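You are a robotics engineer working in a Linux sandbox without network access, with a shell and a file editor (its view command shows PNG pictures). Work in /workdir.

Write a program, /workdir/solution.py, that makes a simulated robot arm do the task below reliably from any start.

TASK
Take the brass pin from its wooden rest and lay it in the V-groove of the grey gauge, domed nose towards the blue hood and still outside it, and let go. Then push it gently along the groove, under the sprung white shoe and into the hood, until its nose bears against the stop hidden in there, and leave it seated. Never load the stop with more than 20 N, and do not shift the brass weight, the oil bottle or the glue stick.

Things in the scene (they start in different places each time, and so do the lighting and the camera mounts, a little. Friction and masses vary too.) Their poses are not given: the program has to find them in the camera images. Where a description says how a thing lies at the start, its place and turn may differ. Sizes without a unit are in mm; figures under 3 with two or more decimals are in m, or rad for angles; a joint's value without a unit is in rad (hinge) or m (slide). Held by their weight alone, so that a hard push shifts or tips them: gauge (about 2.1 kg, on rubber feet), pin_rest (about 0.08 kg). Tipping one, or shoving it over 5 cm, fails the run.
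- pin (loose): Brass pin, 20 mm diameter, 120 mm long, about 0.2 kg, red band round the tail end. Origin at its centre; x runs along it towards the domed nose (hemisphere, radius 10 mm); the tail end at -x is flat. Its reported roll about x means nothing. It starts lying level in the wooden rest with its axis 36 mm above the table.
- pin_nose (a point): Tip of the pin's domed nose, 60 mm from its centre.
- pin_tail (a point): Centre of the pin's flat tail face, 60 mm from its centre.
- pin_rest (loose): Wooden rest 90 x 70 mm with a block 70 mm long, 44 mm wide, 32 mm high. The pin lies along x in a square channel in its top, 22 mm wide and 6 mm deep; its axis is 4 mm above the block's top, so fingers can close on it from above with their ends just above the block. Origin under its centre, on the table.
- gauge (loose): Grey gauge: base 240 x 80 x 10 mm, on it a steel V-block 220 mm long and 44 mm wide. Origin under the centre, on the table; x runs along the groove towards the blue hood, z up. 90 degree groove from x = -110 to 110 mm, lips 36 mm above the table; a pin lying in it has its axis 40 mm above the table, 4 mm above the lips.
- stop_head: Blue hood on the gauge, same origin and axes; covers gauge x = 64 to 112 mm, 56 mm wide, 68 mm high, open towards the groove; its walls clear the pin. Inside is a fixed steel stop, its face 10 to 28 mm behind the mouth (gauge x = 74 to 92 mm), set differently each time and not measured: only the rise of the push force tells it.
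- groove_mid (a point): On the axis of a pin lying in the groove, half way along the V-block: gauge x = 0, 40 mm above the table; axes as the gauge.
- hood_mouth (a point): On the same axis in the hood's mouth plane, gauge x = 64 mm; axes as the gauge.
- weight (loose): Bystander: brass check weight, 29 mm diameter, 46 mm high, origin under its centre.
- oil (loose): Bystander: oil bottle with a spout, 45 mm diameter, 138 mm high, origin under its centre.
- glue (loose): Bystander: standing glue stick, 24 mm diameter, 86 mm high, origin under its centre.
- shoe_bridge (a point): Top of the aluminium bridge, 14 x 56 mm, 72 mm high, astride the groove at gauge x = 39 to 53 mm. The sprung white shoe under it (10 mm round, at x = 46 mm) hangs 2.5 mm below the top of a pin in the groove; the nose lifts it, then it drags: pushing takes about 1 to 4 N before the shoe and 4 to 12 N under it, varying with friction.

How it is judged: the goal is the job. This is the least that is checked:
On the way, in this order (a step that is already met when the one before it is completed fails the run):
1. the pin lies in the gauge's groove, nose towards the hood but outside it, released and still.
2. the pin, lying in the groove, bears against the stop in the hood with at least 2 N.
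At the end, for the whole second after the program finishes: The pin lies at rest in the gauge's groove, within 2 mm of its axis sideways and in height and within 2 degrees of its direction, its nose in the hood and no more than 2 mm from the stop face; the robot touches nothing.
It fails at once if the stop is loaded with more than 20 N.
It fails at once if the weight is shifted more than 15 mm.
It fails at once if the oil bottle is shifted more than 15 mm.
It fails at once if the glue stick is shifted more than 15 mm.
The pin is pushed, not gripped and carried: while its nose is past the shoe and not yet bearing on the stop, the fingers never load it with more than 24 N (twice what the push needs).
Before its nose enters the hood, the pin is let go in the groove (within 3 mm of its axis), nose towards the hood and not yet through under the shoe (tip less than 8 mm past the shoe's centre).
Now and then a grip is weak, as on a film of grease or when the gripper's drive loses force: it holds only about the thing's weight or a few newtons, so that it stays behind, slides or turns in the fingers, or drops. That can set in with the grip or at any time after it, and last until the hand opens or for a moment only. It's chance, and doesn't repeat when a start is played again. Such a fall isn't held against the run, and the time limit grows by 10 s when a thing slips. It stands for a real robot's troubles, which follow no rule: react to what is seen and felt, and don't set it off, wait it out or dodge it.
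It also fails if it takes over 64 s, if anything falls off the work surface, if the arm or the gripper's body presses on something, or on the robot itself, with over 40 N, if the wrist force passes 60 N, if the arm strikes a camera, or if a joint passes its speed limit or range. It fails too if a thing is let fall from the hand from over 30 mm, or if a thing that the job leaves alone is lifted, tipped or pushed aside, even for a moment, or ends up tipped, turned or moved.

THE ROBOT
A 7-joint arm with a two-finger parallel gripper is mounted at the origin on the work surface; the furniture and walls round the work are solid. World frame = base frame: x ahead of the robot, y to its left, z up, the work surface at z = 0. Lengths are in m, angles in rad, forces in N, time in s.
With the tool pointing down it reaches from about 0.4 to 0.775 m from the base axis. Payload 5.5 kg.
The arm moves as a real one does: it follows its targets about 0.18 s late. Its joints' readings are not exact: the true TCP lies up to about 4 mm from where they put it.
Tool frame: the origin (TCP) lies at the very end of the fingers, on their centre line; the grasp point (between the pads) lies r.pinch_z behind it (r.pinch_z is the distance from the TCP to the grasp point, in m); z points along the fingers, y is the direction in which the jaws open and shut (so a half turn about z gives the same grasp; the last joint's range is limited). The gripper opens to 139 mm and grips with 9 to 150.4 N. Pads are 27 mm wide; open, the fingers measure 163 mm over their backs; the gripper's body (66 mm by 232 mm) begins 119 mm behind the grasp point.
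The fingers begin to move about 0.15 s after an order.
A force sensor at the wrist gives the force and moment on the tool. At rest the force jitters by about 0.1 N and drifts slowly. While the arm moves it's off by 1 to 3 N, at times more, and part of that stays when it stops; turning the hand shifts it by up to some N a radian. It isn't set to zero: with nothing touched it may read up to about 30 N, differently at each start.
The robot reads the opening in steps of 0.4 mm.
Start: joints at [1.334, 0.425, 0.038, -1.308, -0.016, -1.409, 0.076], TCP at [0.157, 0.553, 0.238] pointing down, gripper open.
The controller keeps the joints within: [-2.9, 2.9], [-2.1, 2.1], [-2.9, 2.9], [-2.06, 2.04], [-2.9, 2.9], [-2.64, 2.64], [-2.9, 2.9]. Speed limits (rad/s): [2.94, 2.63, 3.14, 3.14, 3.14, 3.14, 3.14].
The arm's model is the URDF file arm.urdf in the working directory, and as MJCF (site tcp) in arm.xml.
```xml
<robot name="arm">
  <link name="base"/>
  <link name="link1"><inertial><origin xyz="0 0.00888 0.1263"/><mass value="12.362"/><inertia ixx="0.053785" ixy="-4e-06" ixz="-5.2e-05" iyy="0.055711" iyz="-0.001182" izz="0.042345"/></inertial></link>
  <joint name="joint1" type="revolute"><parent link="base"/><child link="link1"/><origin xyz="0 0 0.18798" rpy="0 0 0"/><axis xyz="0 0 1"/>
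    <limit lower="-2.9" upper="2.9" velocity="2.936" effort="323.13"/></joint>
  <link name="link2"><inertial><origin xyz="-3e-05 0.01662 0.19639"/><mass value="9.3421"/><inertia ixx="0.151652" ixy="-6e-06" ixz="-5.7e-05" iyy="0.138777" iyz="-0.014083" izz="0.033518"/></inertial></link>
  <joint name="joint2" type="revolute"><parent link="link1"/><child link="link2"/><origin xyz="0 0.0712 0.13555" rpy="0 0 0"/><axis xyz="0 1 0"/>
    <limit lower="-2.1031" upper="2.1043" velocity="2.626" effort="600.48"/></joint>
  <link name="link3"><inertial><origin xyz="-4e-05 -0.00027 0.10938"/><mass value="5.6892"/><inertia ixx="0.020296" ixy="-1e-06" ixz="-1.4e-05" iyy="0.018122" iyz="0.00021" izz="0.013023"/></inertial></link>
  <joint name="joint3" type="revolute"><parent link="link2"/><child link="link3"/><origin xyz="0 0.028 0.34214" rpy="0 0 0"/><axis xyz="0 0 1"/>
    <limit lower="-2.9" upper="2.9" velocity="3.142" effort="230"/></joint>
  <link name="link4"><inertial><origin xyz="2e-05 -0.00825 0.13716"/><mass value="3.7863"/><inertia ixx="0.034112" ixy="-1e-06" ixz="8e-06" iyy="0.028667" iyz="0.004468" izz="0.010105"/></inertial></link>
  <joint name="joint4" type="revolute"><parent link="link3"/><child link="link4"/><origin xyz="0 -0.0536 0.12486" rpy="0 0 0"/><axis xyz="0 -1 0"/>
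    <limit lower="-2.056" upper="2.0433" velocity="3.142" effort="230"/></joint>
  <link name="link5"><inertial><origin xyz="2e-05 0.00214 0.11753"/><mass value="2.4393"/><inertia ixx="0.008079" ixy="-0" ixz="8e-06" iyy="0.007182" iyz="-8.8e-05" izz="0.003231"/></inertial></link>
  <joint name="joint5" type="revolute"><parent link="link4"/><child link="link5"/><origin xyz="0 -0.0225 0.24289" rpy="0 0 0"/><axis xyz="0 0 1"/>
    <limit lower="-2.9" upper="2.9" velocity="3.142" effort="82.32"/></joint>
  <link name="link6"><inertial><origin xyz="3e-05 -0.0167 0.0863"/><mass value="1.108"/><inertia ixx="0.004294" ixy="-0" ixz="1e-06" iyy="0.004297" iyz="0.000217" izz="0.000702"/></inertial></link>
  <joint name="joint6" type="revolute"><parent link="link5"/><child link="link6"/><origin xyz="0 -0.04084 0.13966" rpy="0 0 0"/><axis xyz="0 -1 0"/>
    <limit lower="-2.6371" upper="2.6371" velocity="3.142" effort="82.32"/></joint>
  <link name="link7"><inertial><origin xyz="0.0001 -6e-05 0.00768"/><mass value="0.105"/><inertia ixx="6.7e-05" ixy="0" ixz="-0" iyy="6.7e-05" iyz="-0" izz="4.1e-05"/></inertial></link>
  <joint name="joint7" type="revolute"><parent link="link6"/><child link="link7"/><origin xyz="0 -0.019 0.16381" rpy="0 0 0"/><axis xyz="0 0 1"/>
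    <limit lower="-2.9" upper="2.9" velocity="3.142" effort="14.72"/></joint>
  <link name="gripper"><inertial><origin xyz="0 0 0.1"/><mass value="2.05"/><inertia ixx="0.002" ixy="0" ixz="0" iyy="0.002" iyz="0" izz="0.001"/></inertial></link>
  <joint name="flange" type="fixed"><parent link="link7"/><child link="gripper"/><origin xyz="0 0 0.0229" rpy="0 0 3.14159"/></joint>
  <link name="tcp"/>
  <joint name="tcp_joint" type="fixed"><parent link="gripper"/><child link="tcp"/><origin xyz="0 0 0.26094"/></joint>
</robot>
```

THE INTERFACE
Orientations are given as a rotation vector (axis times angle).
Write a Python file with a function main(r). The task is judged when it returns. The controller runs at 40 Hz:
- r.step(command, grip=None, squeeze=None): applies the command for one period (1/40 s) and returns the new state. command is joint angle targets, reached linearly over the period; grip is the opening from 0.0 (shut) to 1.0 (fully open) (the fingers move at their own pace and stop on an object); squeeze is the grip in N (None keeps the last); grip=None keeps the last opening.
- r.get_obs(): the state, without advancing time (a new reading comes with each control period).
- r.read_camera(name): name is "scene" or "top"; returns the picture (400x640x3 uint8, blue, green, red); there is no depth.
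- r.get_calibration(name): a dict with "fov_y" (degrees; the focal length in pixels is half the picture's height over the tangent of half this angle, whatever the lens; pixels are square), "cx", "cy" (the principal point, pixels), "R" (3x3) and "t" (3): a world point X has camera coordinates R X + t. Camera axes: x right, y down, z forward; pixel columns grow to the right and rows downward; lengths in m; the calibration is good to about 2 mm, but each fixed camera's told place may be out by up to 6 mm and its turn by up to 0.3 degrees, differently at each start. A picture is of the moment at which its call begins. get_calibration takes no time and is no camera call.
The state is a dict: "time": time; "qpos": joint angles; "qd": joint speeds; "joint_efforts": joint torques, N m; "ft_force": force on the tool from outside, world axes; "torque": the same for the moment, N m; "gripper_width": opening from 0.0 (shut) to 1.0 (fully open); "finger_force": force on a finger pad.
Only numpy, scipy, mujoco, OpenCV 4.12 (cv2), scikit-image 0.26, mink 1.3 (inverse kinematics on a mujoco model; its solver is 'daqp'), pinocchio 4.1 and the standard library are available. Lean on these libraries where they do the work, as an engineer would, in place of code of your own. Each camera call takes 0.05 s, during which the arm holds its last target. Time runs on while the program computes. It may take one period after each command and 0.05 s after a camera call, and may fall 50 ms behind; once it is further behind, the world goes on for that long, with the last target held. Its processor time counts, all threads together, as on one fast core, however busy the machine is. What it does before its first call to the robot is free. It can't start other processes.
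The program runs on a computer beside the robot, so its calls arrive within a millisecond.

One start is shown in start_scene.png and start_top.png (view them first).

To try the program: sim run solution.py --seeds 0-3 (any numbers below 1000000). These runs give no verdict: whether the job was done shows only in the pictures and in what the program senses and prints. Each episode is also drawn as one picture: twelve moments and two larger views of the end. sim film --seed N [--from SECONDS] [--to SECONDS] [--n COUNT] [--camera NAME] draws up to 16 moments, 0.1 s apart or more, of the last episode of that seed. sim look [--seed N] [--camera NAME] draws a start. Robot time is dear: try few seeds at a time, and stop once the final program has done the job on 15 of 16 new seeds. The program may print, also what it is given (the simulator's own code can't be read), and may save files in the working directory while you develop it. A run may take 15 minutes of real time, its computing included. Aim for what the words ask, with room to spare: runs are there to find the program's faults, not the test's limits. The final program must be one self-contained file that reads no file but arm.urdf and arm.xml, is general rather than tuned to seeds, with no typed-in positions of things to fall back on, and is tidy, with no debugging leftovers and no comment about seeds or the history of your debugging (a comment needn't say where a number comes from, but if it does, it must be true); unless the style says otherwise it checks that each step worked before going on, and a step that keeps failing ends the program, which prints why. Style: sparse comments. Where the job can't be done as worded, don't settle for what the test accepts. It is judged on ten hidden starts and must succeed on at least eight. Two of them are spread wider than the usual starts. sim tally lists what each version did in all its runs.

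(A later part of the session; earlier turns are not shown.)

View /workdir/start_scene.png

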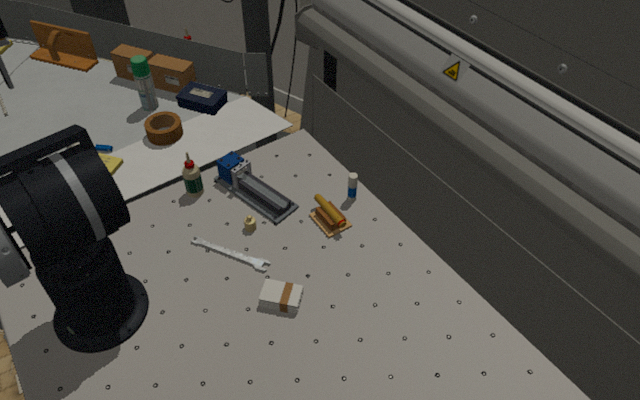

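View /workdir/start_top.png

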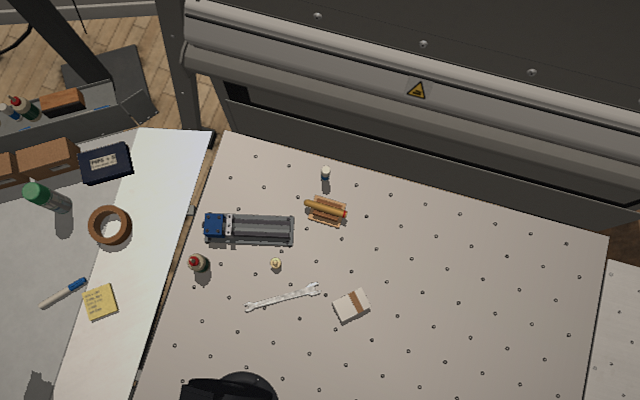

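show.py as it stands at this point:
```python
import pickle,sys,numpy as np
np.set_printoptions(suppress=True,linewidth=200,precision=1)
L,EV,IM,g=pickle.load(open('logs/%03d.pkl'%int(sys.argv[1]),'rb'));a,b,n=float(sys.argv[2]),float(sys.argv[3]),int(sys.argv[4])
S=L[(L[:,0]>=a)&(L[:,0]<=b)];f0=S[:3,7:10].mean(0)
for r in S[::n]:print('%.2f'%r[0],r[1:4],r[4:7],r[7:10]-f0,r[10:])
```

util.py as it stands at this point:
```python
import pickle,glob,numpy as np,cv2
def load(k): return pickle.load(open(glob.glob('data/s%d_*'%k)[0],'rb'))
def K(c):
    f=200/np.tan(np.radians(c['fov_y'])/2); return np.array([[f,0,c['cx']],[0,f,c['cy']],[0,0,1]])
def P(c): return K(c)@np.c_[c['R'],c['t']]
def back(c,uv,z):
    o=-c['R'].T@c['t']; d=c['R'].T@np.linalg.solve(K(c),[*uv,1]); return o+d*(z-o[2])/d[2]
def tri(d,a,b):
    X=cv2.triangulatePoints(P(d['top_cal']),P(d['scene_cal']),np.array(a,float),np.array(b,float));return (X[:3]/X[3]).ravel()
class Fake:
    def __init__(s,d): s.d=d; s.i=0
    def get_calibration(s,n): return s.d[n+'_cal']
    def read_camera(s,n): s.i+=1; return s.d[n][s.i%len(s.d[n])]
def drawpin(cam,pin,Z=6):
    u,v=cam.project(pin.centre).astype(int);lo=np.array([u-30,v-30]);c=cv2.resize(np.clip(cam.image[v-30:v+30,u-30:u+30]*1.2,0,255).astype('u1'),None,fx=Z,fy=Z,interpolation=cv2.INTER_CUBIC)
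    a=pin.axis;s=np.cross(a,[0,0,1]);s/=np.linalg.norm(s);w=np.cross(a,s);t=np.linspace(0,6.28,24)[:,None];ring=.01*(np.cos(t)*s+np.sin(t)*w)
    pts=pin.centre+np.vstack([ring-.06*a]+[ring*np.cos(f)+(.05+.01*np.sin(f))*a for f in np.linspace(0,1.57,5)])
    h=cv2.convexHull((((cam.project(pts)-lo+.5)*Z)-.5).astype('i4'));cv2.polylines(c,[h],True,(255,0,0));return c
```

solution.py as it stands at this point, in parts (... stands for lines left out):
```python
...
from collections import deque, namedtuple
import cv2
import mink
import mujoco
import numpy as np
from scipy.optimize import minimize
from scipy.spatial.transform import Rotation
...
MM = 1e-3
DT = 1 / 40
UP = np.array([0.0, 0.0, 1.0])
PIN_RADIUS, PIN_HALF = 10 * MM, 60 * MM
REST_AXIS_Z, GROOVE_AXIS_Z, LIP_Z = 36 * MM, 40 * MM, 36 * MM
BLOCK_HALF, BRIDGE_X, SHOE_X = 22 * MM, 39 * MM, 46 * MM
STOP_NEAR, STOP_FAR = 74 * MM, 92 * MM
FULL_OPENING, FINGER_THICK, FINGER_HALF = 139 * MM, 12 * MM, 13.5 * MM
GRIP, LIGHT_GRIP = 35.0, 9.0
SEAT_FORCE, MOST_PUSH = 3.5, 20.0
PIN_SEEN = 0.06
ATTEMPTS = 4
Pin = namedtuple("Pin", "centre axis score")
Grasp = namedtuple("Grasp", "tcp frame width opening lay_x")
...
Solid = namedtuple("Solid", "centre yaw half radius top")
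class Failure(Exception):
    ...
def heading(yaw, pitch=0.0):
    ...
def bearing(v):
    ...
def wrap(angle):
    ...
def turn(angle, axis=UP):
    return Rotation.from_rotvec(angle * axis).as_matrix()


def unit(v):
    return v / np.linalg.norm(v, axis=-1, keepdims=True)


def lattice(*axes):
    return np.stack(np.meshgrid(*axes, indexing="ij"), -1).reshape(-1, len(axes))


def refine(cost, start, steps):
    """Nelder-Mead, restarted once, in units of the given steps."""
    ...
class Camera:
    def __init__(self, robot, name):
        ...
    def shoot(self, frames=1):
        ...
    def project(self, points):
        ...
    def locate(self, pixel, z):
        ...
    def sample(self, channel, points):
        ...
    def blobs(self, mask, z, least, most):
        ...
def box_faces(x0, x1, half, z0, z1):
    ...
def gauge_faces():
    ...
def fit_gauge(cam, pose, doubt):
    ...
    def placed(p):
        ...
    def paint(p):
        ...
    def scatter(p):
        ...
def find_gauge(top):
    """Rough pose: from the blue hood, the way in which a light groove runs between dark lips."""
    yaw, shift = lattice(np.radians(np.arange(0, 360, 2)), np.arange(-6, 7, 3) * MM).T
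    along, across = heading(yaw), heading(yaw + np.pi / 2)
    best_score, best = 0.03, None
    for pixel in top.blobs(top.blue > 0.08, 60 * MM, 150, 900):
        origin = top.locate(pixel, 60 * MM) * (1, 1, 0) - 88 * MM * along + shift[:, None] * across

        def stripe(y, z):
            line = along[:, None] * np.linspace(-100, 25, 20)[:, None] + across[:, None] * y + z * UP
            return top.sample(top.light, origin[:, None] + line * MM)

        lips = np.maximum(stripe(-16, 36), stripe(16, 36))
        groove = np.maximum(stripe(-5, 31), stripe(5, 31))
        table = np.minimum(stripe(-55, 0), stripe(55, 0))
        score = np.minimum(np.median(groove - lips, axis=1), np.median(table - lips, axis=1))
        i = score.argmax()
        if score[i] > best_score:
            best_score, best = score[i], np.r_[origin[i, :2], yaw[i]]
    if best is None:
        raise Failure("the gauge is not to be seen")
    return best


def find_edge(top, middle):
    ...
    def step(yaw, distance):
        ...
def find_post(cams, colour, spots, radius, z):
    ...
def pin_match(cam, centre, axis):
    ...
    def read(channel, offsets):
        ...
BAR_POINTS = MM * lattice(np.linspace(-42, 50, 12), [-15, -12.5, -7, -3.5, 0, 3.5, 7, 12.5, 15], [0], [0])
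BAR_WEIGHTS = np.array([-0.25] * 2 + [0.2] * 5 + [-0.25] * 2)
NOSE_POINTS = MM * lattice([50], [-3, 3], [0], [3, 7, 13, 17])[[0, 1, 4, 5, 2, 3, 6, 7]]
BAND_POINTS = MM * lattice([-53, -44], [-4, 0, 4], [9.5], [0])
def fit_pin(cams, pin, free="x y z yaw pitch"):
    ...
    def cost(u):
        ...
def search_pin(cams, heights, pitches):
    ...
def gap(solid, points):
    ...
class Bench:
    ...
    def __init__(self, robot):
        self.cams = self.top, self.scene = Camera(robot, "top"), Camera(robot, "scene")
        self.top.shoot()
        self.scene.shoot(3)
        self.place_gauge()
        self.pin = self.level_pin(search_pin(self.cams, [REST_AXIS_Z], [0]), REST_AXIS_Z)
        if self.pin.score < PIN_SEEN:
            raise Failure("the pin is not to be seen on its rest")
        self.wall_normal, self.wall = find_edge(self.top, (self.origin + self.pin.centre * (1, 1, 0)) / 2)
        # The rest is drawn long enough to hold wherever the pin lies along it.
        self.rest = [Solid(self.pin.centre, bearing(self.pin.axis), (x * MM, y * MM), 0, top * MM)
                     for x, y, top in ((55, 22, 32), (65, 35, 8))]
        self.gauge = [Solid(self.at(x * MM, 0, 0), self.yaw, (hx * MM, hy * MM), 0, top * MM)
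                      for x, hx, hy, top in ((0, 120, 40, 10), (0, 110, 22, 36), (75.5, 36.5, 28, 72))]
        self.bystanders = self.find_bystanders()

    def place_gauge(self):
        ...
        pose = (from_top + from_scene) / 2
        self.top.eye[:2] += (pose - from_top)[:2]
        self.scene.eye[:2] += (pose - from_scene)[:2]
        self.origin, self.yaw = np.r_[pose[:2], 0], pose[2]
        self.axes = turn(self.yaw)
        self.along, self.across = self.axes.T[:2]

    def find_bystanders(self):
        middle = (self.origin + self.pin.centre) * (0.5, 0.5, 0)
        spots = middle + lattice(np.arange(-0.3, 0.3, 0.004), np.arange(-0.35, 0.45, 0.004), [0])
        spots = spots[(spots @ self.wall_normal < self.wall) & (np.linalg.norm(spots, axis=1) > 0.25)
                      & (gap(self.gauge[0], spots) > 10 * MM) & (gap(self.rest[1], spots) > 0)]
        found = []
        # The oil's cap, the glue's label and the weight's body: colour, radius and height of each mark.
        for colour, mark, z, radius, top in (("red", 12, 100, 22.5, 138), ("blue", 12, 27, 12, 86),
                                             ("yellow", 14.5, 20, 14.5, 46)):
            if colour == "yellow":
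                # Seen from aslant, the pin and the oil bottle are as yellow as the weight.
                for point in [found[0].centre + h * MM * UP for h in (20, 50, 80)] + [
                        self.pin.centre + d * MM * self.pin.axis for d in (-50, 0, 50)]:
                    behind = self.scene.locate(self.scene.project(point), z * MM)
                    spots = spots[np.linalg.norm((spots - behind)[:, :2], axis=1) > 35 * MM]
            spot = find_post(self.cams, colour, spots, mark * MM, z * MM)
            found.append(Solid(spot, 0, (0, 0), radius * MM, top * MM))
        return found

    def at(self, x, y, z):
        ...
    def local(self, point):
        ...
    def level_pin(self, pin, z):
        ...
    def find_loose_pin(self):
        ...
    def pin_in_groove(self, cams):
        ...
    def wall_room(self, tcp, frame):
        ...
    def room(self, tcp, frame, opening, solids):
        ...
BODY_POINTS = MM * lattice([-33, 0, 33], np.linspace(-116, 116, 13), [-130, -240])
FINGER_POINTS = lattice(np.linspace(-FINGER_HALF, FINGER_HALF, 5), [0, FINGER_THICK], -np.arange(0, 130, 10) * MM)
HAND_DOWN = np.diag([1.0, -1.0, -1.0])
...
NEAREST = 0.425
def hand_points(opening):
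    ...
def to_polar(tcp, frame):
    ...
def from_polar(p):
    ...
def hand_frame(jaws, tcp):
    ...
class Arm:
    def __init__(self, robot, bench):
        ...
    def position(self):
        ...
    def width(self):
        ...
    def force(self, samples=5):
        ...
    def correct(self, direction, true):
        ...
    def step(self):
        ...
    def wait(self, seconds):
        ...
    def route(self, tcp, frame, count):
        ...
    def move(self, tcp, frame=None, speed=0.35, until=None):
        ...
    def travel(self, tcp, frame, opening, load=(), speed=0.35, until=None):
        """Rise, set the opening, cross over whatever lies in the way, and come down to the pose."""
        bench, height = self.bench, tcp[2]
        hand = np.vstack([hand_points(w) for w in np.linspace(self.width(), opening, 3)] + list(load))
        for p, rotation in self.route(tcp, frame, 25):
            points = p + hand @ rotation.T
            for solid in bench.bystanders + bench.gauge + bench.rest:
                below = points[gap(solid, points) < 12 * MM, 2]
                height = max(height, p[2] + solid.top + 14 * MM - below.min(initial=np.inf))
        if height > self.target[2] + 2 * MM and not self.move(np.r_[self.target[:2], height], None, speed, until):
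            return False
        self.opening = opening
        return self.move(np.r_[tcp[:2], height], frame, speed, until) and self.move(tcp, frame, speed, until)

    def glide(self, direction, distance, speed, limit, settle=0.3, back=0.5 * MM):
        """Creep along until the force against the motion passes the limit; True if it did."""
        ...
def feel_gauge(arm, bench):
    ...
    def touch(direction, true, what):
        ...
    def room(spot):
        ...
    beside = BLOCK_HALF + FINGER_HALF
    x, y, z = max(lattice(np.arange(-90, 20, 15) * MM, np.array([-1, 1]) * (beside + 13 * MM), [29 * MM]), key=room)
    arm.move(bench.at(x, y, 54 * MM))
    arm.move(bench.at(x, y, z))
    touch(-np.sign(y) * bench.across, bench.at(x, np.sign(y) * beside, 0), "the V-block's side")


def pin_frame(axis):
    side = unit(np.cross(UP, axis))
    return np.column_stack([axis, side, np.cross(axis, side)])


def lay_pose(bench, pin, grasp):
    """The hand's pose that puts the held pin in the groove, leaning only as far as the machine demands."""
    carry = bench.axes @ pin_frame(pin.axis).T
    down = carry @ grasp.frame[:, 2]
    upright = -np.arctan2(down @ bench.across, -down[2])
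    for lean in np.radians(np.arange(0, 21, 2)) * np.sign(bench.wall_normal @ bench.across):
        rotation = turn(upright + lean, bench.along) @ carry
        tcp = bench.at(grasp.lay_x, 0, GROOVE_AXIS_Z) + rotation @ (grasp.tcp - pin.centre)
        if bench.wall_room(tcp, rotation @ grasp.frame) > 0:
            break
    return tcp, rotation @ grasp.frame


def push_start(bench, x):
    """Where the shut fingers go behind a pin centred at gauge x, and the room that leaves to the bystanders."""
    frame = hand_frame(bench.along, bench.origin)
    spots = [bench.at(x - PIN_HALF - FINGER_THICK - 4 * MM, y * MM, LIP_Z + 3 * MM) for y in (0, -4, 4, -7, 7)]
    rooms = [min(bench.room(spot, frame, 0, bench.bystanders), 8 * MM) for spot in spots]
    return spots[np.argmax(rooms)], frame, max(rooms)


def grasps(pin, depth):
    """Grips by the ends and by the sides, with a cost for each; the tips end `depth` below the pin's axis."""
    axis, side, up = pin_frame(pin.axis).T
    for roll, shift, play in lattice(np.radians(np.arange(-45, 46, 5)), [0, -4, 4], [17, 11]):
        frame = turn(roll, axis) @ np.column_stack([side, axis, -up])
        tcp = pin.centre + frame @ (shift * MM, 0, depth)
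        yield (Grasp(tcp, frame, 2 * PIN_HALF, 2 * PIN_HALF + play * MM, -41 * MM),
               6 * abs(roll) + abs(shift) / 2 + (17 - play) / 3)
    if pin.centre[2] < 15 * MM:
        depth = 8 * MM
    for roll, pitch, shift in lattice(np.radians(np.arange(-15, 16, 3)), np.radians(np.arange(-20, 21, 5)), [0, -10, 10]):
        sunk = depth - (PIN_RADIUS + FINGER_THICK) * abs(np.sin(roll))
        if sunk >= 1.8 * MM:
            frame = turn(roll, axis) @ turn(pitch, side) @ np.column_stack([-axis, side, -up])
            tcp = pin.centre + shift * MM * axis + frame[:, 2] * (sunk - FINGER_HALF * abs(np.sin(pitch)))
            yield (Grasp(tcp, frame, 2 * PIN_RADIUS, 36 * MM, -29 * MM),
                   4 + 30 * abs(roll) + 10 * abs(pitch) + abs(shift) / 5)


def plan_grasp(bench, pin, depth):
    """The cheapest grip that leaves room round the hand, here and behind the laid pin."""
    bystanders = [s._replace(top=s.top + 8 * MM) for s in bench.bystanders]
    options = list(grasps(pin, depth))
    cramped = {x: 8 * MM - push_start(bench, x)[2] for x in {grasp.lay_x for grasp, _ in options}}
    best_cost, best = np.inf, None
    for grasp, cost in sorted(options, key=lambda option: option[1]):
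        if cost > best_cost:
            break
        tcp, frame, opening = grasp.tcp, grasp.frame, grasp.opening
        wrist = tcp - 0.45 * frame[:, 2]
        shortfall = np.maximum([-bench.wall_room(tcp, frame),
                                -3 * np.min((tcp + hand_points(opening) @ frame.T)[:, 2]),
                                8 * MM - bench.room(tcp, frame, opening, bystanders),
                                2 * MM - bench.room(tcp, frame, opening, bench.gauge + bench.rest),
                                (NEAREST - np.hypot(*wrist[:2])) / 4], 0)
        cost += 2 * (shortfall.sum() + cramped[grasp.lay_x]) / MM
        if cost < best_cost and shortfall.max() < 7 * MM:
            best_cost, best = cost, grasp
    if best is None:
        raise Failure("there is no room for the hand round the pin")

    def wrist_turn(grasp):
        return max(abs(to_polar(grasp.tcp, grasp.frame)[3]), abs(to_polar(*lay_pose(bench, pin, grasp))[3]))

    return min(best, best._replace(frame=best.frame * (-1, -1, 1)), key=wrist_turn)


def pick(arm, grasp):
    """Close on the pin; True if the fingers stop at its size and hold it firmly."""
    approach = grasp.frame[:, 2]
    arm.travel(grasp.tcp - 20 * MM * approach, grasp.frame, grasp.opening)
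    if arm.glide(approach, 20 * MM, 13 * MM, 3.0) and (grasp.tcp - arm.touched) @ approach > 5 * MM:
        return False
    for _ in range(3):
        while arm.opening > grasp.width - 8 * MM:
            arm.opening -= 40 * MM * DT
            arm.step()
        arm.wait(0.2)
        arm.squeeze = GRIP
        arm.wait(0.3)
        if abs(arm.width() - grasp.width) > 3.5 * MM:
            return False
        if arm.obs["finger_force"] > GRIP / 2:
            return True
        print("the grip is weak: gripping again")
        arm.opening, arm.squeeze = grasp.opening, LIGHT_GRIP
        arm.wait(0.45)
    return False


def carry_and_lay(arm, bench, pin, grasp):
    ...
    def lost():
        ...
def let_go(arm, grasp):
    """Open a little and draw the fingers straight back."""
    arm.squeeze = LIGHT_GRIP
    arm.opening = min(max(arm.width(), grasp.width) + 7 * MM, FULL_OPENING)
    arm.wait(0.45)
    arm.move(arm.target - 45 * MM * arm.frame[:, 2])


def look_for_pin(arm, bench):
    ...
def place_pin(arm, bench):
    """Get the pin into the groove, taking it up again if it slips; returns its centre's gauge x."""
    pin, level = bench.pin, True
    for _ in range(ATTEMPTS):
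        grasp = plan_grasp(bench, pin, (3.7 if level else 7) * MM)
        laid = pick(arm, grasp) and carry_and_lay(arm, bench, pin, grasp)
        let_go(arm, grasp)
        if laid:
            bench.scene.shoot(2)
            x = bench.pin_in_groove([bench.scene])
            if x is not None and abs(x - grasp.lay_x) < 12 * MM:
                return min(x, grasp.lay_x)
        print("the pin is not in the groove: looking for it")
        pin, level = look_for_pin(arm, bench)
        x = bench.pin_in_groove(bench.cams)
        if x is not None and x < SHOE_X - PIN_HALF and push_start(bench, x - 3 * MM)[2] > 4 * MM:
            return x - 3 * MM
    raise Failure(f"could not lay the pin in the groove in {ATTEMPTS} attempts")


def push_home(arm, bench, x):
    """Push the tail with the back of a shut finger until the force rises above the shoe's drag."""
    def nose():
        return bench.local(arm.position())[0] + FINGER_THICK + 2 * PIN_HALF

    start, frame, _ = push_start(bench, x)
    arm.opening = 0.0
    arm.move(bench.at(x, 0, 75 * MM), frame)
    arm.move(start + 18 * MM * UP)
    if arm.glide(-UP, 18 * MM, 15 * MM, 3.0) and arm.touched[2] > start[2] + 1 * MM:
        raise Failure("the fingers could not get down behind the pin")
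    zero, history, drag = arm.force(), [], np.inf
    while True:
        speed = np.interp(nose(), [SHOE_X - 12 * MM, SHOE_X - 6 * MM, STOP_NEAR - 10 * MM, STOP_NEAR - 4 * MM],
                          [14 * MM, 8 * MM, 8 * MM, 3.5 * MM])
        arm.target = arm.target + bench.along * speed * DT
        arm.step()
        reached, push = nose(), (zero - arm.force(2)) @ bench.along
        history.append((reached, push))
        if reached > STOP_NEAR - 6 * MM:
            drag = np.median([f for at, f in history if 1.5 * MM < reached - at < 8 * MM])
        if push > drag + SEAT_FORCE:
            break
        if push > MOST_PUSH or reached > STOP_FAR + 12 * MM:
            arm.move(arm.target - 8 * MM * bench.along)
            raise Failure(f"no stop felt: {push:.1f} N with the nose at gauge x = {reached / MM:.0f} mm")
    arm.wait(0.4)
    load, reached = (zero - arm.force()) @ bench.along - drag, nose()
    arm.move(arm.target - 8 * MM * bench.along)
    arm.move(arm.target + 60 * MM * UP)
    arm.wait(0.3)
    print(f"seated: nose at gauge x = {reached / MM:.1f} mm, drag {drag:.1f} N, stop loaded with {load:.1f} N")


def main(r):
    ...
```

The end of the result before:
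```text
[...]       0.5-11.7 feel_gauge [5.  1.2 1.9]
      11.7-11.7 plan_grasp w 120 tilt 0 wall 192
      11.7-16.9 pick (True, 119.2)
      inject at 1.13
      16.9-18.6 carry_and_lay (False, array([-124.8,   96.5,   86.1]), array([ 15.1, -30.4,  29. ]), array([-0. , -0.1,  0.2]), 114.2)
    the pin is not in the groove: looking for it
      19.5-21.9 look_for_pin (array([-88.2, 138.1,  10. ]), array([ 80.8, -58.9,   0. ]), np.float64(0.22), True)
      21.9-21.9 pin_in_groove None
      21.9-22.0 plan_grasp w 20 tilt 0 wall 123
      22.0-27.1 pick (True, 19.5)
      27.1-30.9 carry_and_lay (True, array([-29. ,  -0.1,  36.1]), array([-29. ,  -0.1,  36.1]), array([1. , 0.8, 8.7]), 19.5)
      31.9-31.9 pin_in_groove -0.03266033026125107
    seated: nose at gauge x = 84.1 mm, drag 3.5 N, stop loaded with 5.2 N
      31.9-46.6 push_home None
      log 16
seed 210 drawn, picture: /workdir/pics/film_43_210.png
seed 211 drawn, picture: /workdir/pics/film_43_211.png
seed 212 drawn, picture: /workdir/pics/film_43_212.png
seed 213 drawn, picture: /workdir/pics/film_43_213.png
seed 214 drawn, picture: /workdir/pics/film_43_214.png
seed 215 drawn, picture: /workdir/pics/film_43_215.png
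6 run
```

```bash
cd /workdir; python show.py 12 32.5 36 3
```

View /workdir/pics/film_43_211.png

View /workdir/pics/film_43_212.png

```text
32.50 [-29.   -0.9  39.5] [-28.7  -0.6  39.3] [ 0.4 -0.3 -0.5] [27.  19.9 15.4]
32.58 [-29.   -0.9  39.5] [-28.7  -0.6  39.3] [-0.2 -0.1  0.4] [27.  19.9 16.2]
32.65 [-29.   -0.9  39.5] [-28.7  -1.3  39.5] [  1.5 -13.5   2. ] [27.  22.   8.5]
32.73 [-29.   -0.9  39.5] [-28.9  -3.   39.9] [ -0.3 -11.7   0.8] [27.  25.9  8.7]
32.80 [-29.   -0.9  39.5] [-28.8  -3.4  40. ] [ -1.2 -12.3  -0.9] [27.  26.6  7.8]
32.88 [-29.   -0.9  39.5] [-28.8  -3.5  40. ] [ -1.  -12.5  -0.5] [27. 27.  8.]
32.95 [-29.   -0.9  39.5] [-28.8  -3.5  40.1] [ -0.9 -12.6  -0.4] [27. 27.  8.]
33.02 [-29.   -0.3  42.9] [-28.9  -3.5  40.1] [ -0.9 -12.5  -0.5] [27. 27.  8.]
33.10 [-29.    1.4  52.7] [-28.8  -3.4  40.3] [ -3.2 -11.7 -12. ] [27.  27.   2.2]
33.17 [-29.    3.8  66.2] [-27.2  -0.6  42. ] [ -4.2  -5.9 -17.5] [27. 27.  0.]
33.25 [-29.    5.8  77.8] [-26.2   2.3  49. ] [ -3.1  -6.1 -17.3] [27. 27.  0.]
33.33 [-29.    6.8  83.3] [-27.    3.5  61.5] [ -3.6  -6.2 -15.8] [27. 27.  0.]
33.50 [-29.    6.9  83.8] [-29.9   3.9  84.8] [ -3.8  -6.2 -13.5] [ 0. 27.  0.]
33.58 [-29.    6.8  83.8] [-29.6   5.   85.7] [ -3.7  -6.1 -15.5] [ 0. 27.  0.]
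33.65 [-29.    6.8  83.7] [-29.1   6.1  84.8] [ -3.7  -5.9 -15.4] [ 0.  24.8  0. ]
33.73 [-29.    6.6  83.5] [-28.9   6.8  83.9] [ -3.5  -6.  -15.5] [0.  9.2 0. ]
33.80 [-29.    6.4  83.2] [-29.2   7.2  83.4] [ -3.9  -5.9 -15.4] [0.  1.8 0. ]
33.88 [-29.    6.1  82.8] [-29.7   7.3  83.3] [ -3.9  -5.6 -15.2] [0.  0.4 0. ]
33.95 [-29.    5.7  82.3] [-30.    7.2  83.2] [ -4.   -5.2 -15.2] [0.  0.4 0. ]
34.02 [-29.    5.2  81.7] [-30.    6.9  83. ] [ -3.7  -6.  -15. ] [0.  0.4 0. ]
34.10 [-29.    4.7  80.9] [-30.    6.5  82.5] [ -3.7  -6.7 -15. ] [0.  0.4 0. ]
34.17 [-29.    4.1  80.2] [-30.    6.   81.9] [ -2.8  -6.6 -15. ] [0.  0.4 0. ]
34.25 [-29.    3.4  79.4] [-30.    5.4  81.2] [ -3.5  -6.2 -15.8] [0.  0.4 0. ]
34.33 [-29.    2.8  78.6] [-29.9   4.8  80.4] [ -3.6  -6.1 -15.2] [0.  0.4 0. ]
34.40 [-29.    2.2  77.8] [-29.8   4.2  79.5] [ -2.5  -6.1 -15.6] [0.  0.4 0. ]
34.48 [-29.    1.7  77.1] [-29.8   3.6  78.6] [ -3.8  -5.6 -14.7] [0.  0.4 0. ]
34.55 [-29.    1.2  76.5] [-29.7   2.9  77.6] [ -4.   -6.1 -15.1] [0.  0.4 0. ]
34.62 [-29.    0.8  76. ] [-29.7   2.4  76.8] [ -3.3  -6.6 -15.6] [0.  0.4 0. ]
34.70 [-29.    0.5  75.6] [-29.6   1.9  76. ] [ -3.7  -5.9 -16.1] [0.  0.4 0. ]
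34.77 [-29.    0.2  75.3] [-29.6   1.5  75.3] [ -3.9  -6.7 -16.1] [0.  0.4 0. ]
34.85 [-29.    0.1  75.1] [-29.5   1.2  74.8] [ -4.   -6.3 -16.1] [0.  0.4 0. ]
34.92 [-29.   0.  75.] [-29.5   0.9  74.4] [ -3.4  -6.9 -15.2] [0.  0.4 0. ]
35.00 [-29.   0.  75.] [-29.5   0.8  74.1] [ -3.2  -6.7 -15.2] [0.  0.4 0. ]
35.08 [-29.4  -0.   74.9] [-29.5   0.7  74.1] [ -3.6  -6.4 -15.5] [0.  0.4 0. ]
35.15 [-33.8  -0.3  73.8] [-29.5   0.6  74.3] [ -3.3  -6.1 -15.2] [0.  0.4 0. ]
35.23 [-44.6  -0.8  71.2] [-30.1  -0.1  74.8] [ -2.3  -6.  -15.4] [0.  0.4 0. ]
35.30 [-60.7  -1.2  67.4] [-33.9  -1.5  74.9] [ -0.8  -5.9 -15.1] [0.  0.4 0. ]
35.38 [-78.3  -1.1  63.2] [-43.3  -2.8  73.5] [ -1.3  -6.1 -13.8] [0.  0.4 0. ]
35.45 [-93.2  -0.6  59.7] [-57.7  -3.   69.8] [ -2.1  -6.8 -14.2] [0.  0.4 0. ]
35.52 [-102.2   -0.2   57.6] [-74.   -2.1  64.7] [ -3.9  -6.3 -15.6] [0.  0.4 0. ]
35.60 [-104.9   -0.    57. ] [-88.9  -0.5  59.9] [ 9.1 -1.2 28.6] [0.  0.4 0. ]
```

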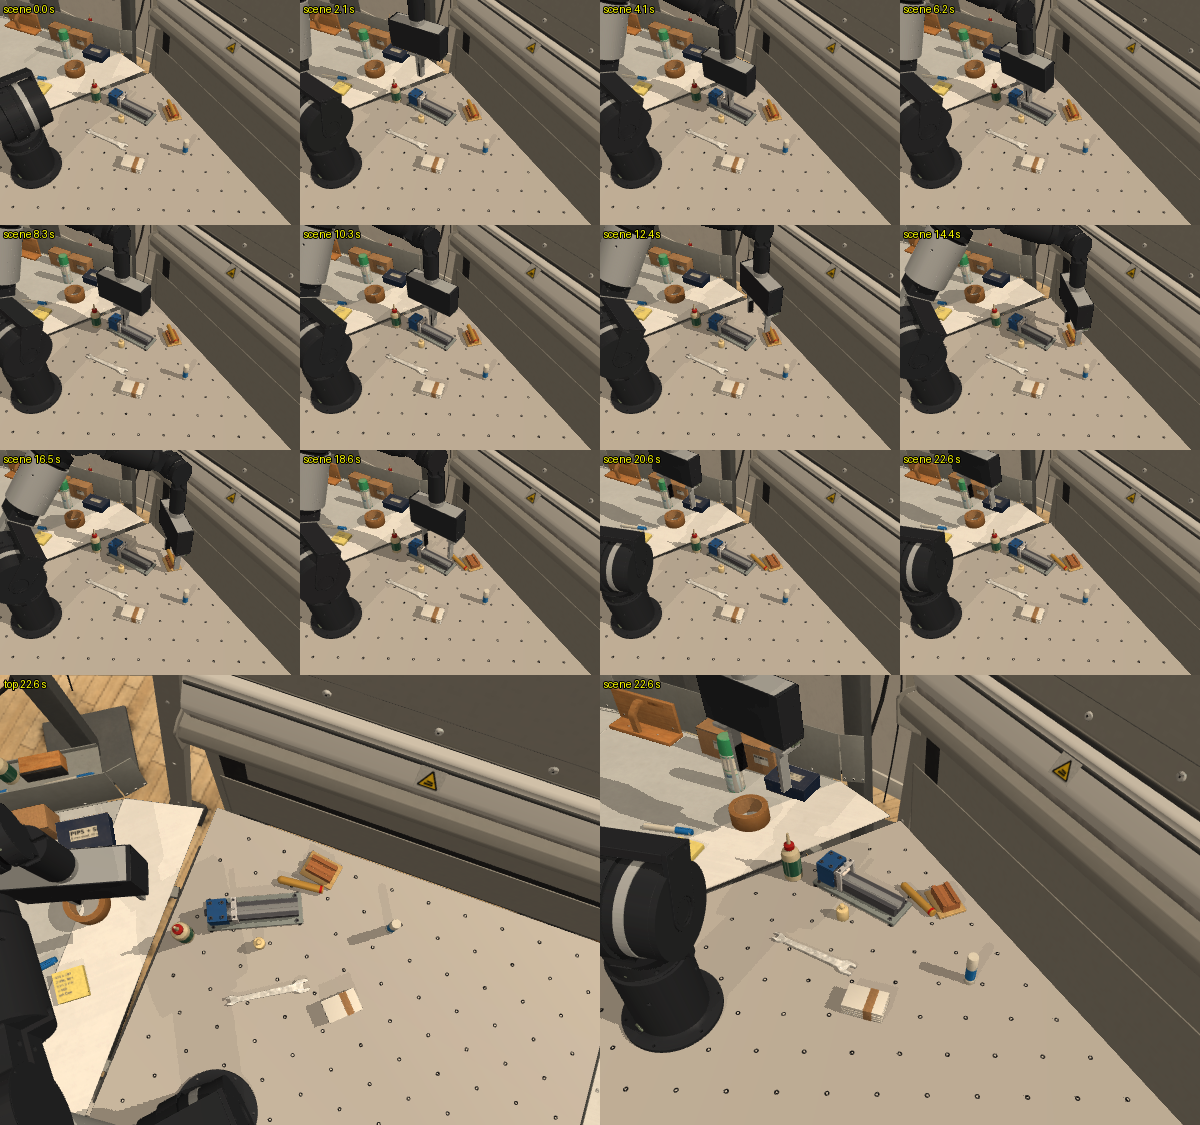

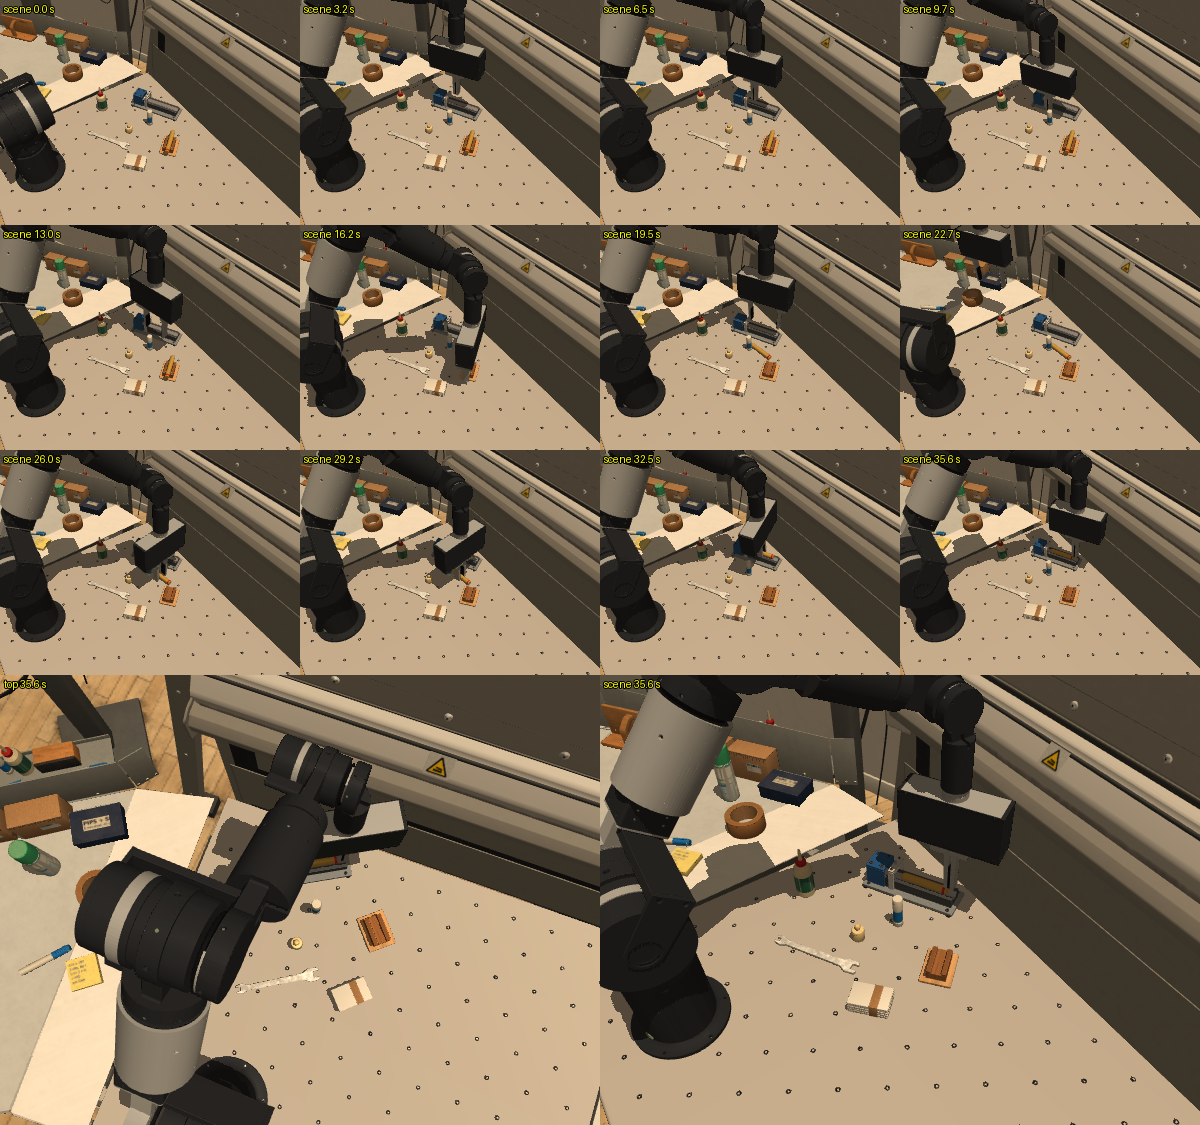

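```bash
cd /workdir; python - <<'E'
s=open('solution.py').read()
def rep(a,b):
    global s
    assert a in s,a
    s=s.replace(a,b)
def between(a,b,new):
    global s
    i=s.index(a);j=s.index(b,i);s=s[:i]+new+s[j:]
between("        # The rest is drawn","        self.gauge = [","        self.rest = self.find_rest()\n")
rep('''    def find_bystanders(self):''','''    def find_rest(self):
        """Slide the rest's outline along under the pin to where it covers the most wood."""
        wood = np.vstack([lattice(np.linspace(-35, 35, 25), [-17, 17], [32]),
                          lattice(np.linspace(-45, 45, 25), [-30, 30], [6])]) * MM
        centres = self.pin.centre * (1, 1, 0) + np.arange(-30, 31)[:, None] * MM * self.pin.axis
        points = centres[:, None] + wood @ pin_frame(self.pin.axis).T
        centre = centres[self.top.sample(self.top.blue, points).mean(1).argmin()]
        return [Solid(centre, bearing(self.pin.axis), (x * MM, y * MM), 0, top * MM)
                for x, y, top in ((35, 22, 32), (45, 35, 8))]

    def find_bystanders(self):''')
rep("& (gap(self.rest[1], spots) > 0)]","& (gap(self.rest[1], spots) > 10 * MM)]")
i=s.index("def pin_frame");j=s.index("def lay_pose");pf=s[i:j];s=s[:i]+s[j:]
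rep("def lattice(",pf+"def lattice(")
between("def push_start","def grasps",'''def push_start(bench, x):
    """The pose of the shut fingers behind a pin centred at gauge x, and how far it is short of room."""
    behind = bench.at(x - PIN_HALF - FINGER_THICK - 4 * MM, 0, GROOVE_AXIS_Z)
    inward = np.sign(bench.wall_normal @ bench.across)
    options = []
    for lean, shift in lattice(np.radians(np.arange(0, 41, 4)) * inward, np.array([0, -4, 4, -7, 7]) * MM):
        rolled = turn(lean, bench.along)
        frame = rolled @ hand_frame(bench.along, bench.origin)
        tcp = behind + shift * rolled @ bench.across
        # The fingers' ends stay above the lips, yet must reach well down the tail's face.
        raised = (LIP_Z + 3 * MM + FINGER_HALF * abs(np.sin(lean)) - tcp[2]) / np.cos(lean)
        tcp = tcp - raised * frame[:, 2]
        if raised < 4 * MM:
            short = max(8 * MM - bench.room(tcp, frame, 0, bench.bystanders), 0) + max(-bench.wall_room(tcp, frame), 0)
            options.append((tcp, frame, short))
            if short == 0:
                break
    return min(options, key=lambda option: option[2])


''')
rep("[0, -4, 4], [17, 11]","[0, -4, 4, -7, 7], [17, 11]")
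between("    if pin.centre[2] < 15 * MM:","def plan_grasp",'''    below = 8 * MM if pin.centre[2] < 15 * MM else depth
    for roll, pitch, shift, play in lattice(np.radians([0, -3, 3, -8, 8, -14, 14]), np.radians(np.arange(-20, 21, 5)),
                                            np.arange(-30, 31, 10), [16, 9]):
        sunk = min(depth, below - (PIN_RADIUS + FINGER_THICK) * abs(np.sin(roll)))
        if sunk >= 1.8 * MM and (pitch == 0 or abs(shift) <= 10):
            frame = turn(roll, axis) @ turn(pitch, side) @ np.column_stack([-axis, side, -up])
            tcp = pin.centre + shift * MM * axis + frame[:, 2] * (sunk - FINGER_HALF * abs(np.sin(pitch)))
            yield (Grasp(tcp, frame, 2 * PIN_RADIUS, 2 * PIN_RADIUS + play * MM, -29 * MM),
                   4 + 30 * abs(roll) + 10 * abs(pitch) + abs(shift) / 5 + (16 - play) / 3)


''')
rep("{x: 8 * MM - push_start(bench, x)[2] for","{x: push_start(bench, x)[2] for")
between("        shortfall = np.maximum([-bench.wall_room","    if best is None:\n        raise Failure(\"there is no room",'''        # The machine and the bystanders must not be touched; the guarded descent may meet the rest.
        vital = np.maximum([-bench.wall_room(tcp, frame), 8 * MM - bench.room(tcp, frame, opening, bystanders)], 0)
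        wanted = np.maximum([-3 * np.min((tcp + hand_points(opening) @ frame.T)[:, 2]),
                             2 * MM - bench.room(tcp, frame, opening, bench.gauge + bench.rest),
                             (NEAREST - np.hypot(*wrist[:2])) / 4], 0)
        cost += 2 * (vital.sum() + wanted.sum() + cramped[grasp.lay_x]) / MM
        if cost < best_cost and vital.max() < 6 * MM:
            best_cost, best = cost, grasp
''')
rep("push_start(bench, x - 3 * MM)[2] > 4 * MM","push_start(bench, x - 3 * MM)[2] < 4 * MM")
rep('''    arm.wait(0.45)
    arm.move(arm.target - 45''','''    # The lower finger of a leaning hand sinks as it opens.
    arm.target = arm.target + UP * abs(arm.frame[2, 1]) * 7 * MM
    arm.wait(0.45)
    arm.move(arm.target - 45''')
rep('''    start, frame, _ = push_start(bench, x)
    arm.opening = 0.0
    arm.move(bench.at(x, 0, 75 * MM), frame)
    arm.move(start + 18 * MM * UP)
''','''    start, frame, short = push_start(bench, x)
    if short > 8 * MM:
        raise Failure("there is no room for the fingers behind the pin")
    arm.travel(start + 18 * MM * UP, frame, 0.0)
''')
rep('''        if height > self.target[2] + 2 * MM and not self.move(np.r_[self.target[:2], height], None, speed, until):
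            return False
        self.opening = opening
        return self.move(np.r_[tcp[:2], height], frame, speed, until) and self.move(tcp, frame, speed, until)
''','''        if height > self.target[2] + 2 * MM and not self.move(np.r_[self.target[:2], height], None, speed, until):
            return False
        self.opening = opening
        if height > tcp[2] + 2 * MM and not self.move(np.r_[tcp[:2], height], frame, speed, until):
            return False
        return self.move(tcp, frame, speed, until)
''')
open('solution.py','w').write(s)
E
cat > dry.py <<'E'
import solution as S, numpy as np, sys, time
from solution import *
from util import *
def layout(rng,wide):
    b=Bench.__new__(Bench);b.wall_normal=heading(np.radians(-20));b.wall=.71;w=1+wide
    U=lambda c,h:c+rng.uniform(-h,h)*w
    while 1:
        b.origin=np.array([U(.53,.095),U(-.11,.075),0]);b.yaw=np.radians(U(89,17));b.axes=turn(b.yaw);b.along,b.across=b.axes.T[:2]
        b.gauge=[Solid(b.at(x*MM,0,0),b.yaw,(hx*MM,hy*MM),0,top*MM) for x,hx,hy,top in((0,120,40,10),(0,110,22,36),(75.5,36.5,28,72))]
        c=np.array([U(.475,.08),U(-.35,.10),0]);ax=heading(np.radians(U(42,42)));b.pin=Pin(c+ax*rng.uniform(-.02,.02)+.036*UP,ax,1)
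        b.rest=[Solid(c,bearing(ax),(x*MM,y*MM),0,t*MM) for x,y,t in((35,22,32),(45,35,8))]
        b.bystanders=[Solid(np.array([U(*x),U(*y),0]),0,(0,0),r,t) for x,y,r,t in(((.39,.05),(.06,.04),.0225,.138),((.55,.09),(-.29,.06),.012,.086),((.38,.06),(-.14,.05),.0145,.046))]
        gp=b.origin+lattice(np.linspace(-.12,.12,13),[-.04,.04],[0])@b.axes.T;rp=np.vstack([c+lattice([-.045,0,.045],[-.035,.035],[0])@turn(bearing(ax)).T,b.pin.centre+np.array([[-.06],[.06]])*ax])
        pts=np.vstack([gp,rp])
        if (pts@b.wall_normal).max()<.695 and gap(b.gauge[0],rp).min()>.01 and all(gap(o,pts).min()>.008 and gap(b.gauge[0],o.centre[None])[0]>o.radius+.006 and gap(b.rest[1],o.centre[None])[0]>o.radius+.006 for o in b.bystanders) and np.hypot(*b.origin[:2])>.42: return b
class R:
    def __init__(s): s.q=np.array([1.334,.425,.038,-1.308,-.016,-1.409,.076]);s.g=1;s.t=0;s.min=0;s.v=0
    def get_obs(s): return dict(time=s.t,qpos=s.q,ft_force=np.zeros(3),gripper_width=s.g,finger_force=35)
    def step(s,q,grip,squeeze):
        s.v=max(s.v,np.abs(q-s.q).max()*40);s.q=q.copy();s.g=max(s.g+np.clip(grip-s.g,-.05,.05),s.min);s.t+=DT;return s.get_obs()
def run(b,pin):
    r=R();a=Arm(r,b);m=dict(wall=1,by=1,ik=0,tilt=0,fix=1);ph=['probe'];where={};st=a.step;gl=a.glide
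    def step():
        st();p=a.position();F=a.data.site_xmat[0].reshape(3,3)
        for k,v in dict(wall=b.wall_room(p,F),by=b.room(p,F,a.width(),b.bystanders),fix=b.room(p,F,a.width(),b.gauge[2:])if ph[0]!='probe' else 1).items():
            if v<m[k]:m[k]=v;where[k]=ph[0]
        for k,v in dict(ik=np.linalg.norm(p-a.target),tilt=np.degrees(Rotation.from_matrix(F@a.frame.T).magnitude())).items():
            if v>m[k]:m[k]=v;where[k]=ph[0]
    a.step=step
    def glide(d,dist,sp,lim,**k):
        if ph[0]=='probe': gl(d,.008 if d[2] else .013 if abs(d@b.across)>.5 else .014,sp,lim);a.touched=a.target;a.target=a.target-d*.003;return True
        return gl(d,.008 if ph[0]=='carry' else dist,sp,lim)
    a.glide=glide
    feel_gauge(a,b);t=time.time();g=plan_grasp(b,pin,.0037);t=time.time()-t;ph[0]='pick';tr=a.travel
    def travel(*x,**k):
        res=tr(*x,**k)
        if ph[0]=='pick': r.min=g.width/FULL_OPENING
        return res
    a.travel=travel
    pick(a,g);ph[0]='carry';carry_and_lay(a,b,pin,g);ph[0]='letgo';let_go(a,g);r.min=0;ph[0]='push'
    try: push_home(a,b,g.lay_x)
    except Failure as e:
        if 'no stop' not in str(e): raise
    return m,where,g,r,t
if __name__=='__main__':
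  wide=float(sys.argv[1]);drop=int(sys.argv[2]);bad=0;N=int(sys.argv[3])
  for i in range(N):
    rng=np.random.default_rng(i);b=layout(rng,wide);pin=b.pin
    if drop:
        while 1:
            u=rng.uniform();ax=unit(b.pin.axis*(1-u)+b.along*u)@turn(rng.normal()*.5);c=b.pin.centre*(1-u)+b.at(-.04,0,0)*u+rng.normal(size=3)*.05;c[2]=.01
            pts=c+np.linspace(-.055,.055,12)[:,None]*ax
            if all(gap(o,pts).min()>.009 for o in b.gauge+b.rest+b.bystanders) and (pts@b.wall_normal).max()<.705:break
        pin=Pin(c,ax,1)
    try: m,w,g,r,t=run(b,pin)
    except Failure as e: print(i,e);bad+=1;continue
    fx=b.room(g.tcp,g.frame,g.opening,b.gauge+b.rest)
    if m['wall']<-.004 or m['by']<.003 or m['ik']>.002 or m['tilt']>2 or m['fix']<.002 or fx<0 or r.v>2.25 or t>.5:
        bad+=1;print(i,{k:(round(float(v)*(1 if k=='tilt' else 1e3),1),w.get(k)) for k,v in m.items()},'w',g.width,'fx %.0f v %.1f t %.1f'%(fx*1e3,r.v,t))
  print('flagged',bad,'of',N)
E
export OMP_NUM_THREADS=1; python dry.py 0 0 100 > d0.txt & python dry.py 0.4 0 100 > d1.txt & python dry.py 0 1 100 > d2.txt; wait; cat d0.txt d1.txt d2.txt; python - <<'E'
from util import *; from solution import *
print([round((b.rest[0].centre-b.pin.centre)@b.pin.axis*1e3) for b in (Bench(Fake(load(k))) for k in range(24))])
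E
```

```text
4 {'wall': (4.6, 'pick'), 'by': (69.3, 'pick'), 'ik': (0.2, 'pick'), 'tilt': (0.0, 'probe'), 'fix': (4.5, 'letgo')} w 0.12 fx 29 v 2.3 t 0.0
45 {'wall': (24.3, 'push'), 'by': (2.0, 'pick'), 'ik': (0.2, 'probe'), 'tilt': (0.0, 'probe'), 'fix': (4.5, 'letgo')} w 0.12 fx 38 v 1.5 t 0.1
70 {'wall': (0.8, 'pick'), 'by': (49.2, 'carry'), 'ik': (0.3, 'pick'), 'tilt': (0.1, 'pick'), 'fix': (4.5, 'letgo')} w 0.12 fx 17 v 2.3 t 0.0
71 {'wall': (1.4, 'pick'), 'by': (14.9, 'push'), 'ik': (0.3, 'pick'), 'tilt': (0.1, 'pick'), 'fix': (4.5, 'letgo')} w 0.12 fx 33 v 2.3 t 0.0
flagged 4 of 100
40 {'wall': (3.7, 'push'), 'by': (88.3, 'carry'), 'ik': (0.7, 'push'), 'tilt': (0.2, 'push'), 'fix': (4.5, 'letgo')} w 0.12 fx 220 v 2.3 t 0.0
flagged 1 of 100
24 there is no room for the hand round the pin
38 {'wall': (-0.1, 'carry'), 'by': (33.0, 'pick'), 'ik': (0.3, 'pick'), 'tilt': (0.1, 'pick'), 'fix': (12.0, 'pick')} w 0.02 fx 10 v 2.3 t 0.2
48 {'wall': (0.6, 'pick'), 'by': (45.9, 'pick'), 'ik': (0.2, 'pick'), 'tilt': (0.1, 'pick'), 'fix': (4.5, 'letgo')} w 0.12 fx 56 v 2.3 t 0.0
98 {'wall': (-0.8, 'pick'), 'by': (25.9, 'carry'), 'ik': (0.2, 'pick'), 'tilt': (0.3, 'pick'), 'fix': (12.0, 'pick')} w 0.02 fx 73 v 2.3 t 0.2
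flagged 4 of 100
[-11, 11, -4, 9, -1, -14, 9, 1, -2, 1, -12, -5, 10, -4, 7, 8, -9, -10, -7, 1, -10, 5, -2, -3]
```

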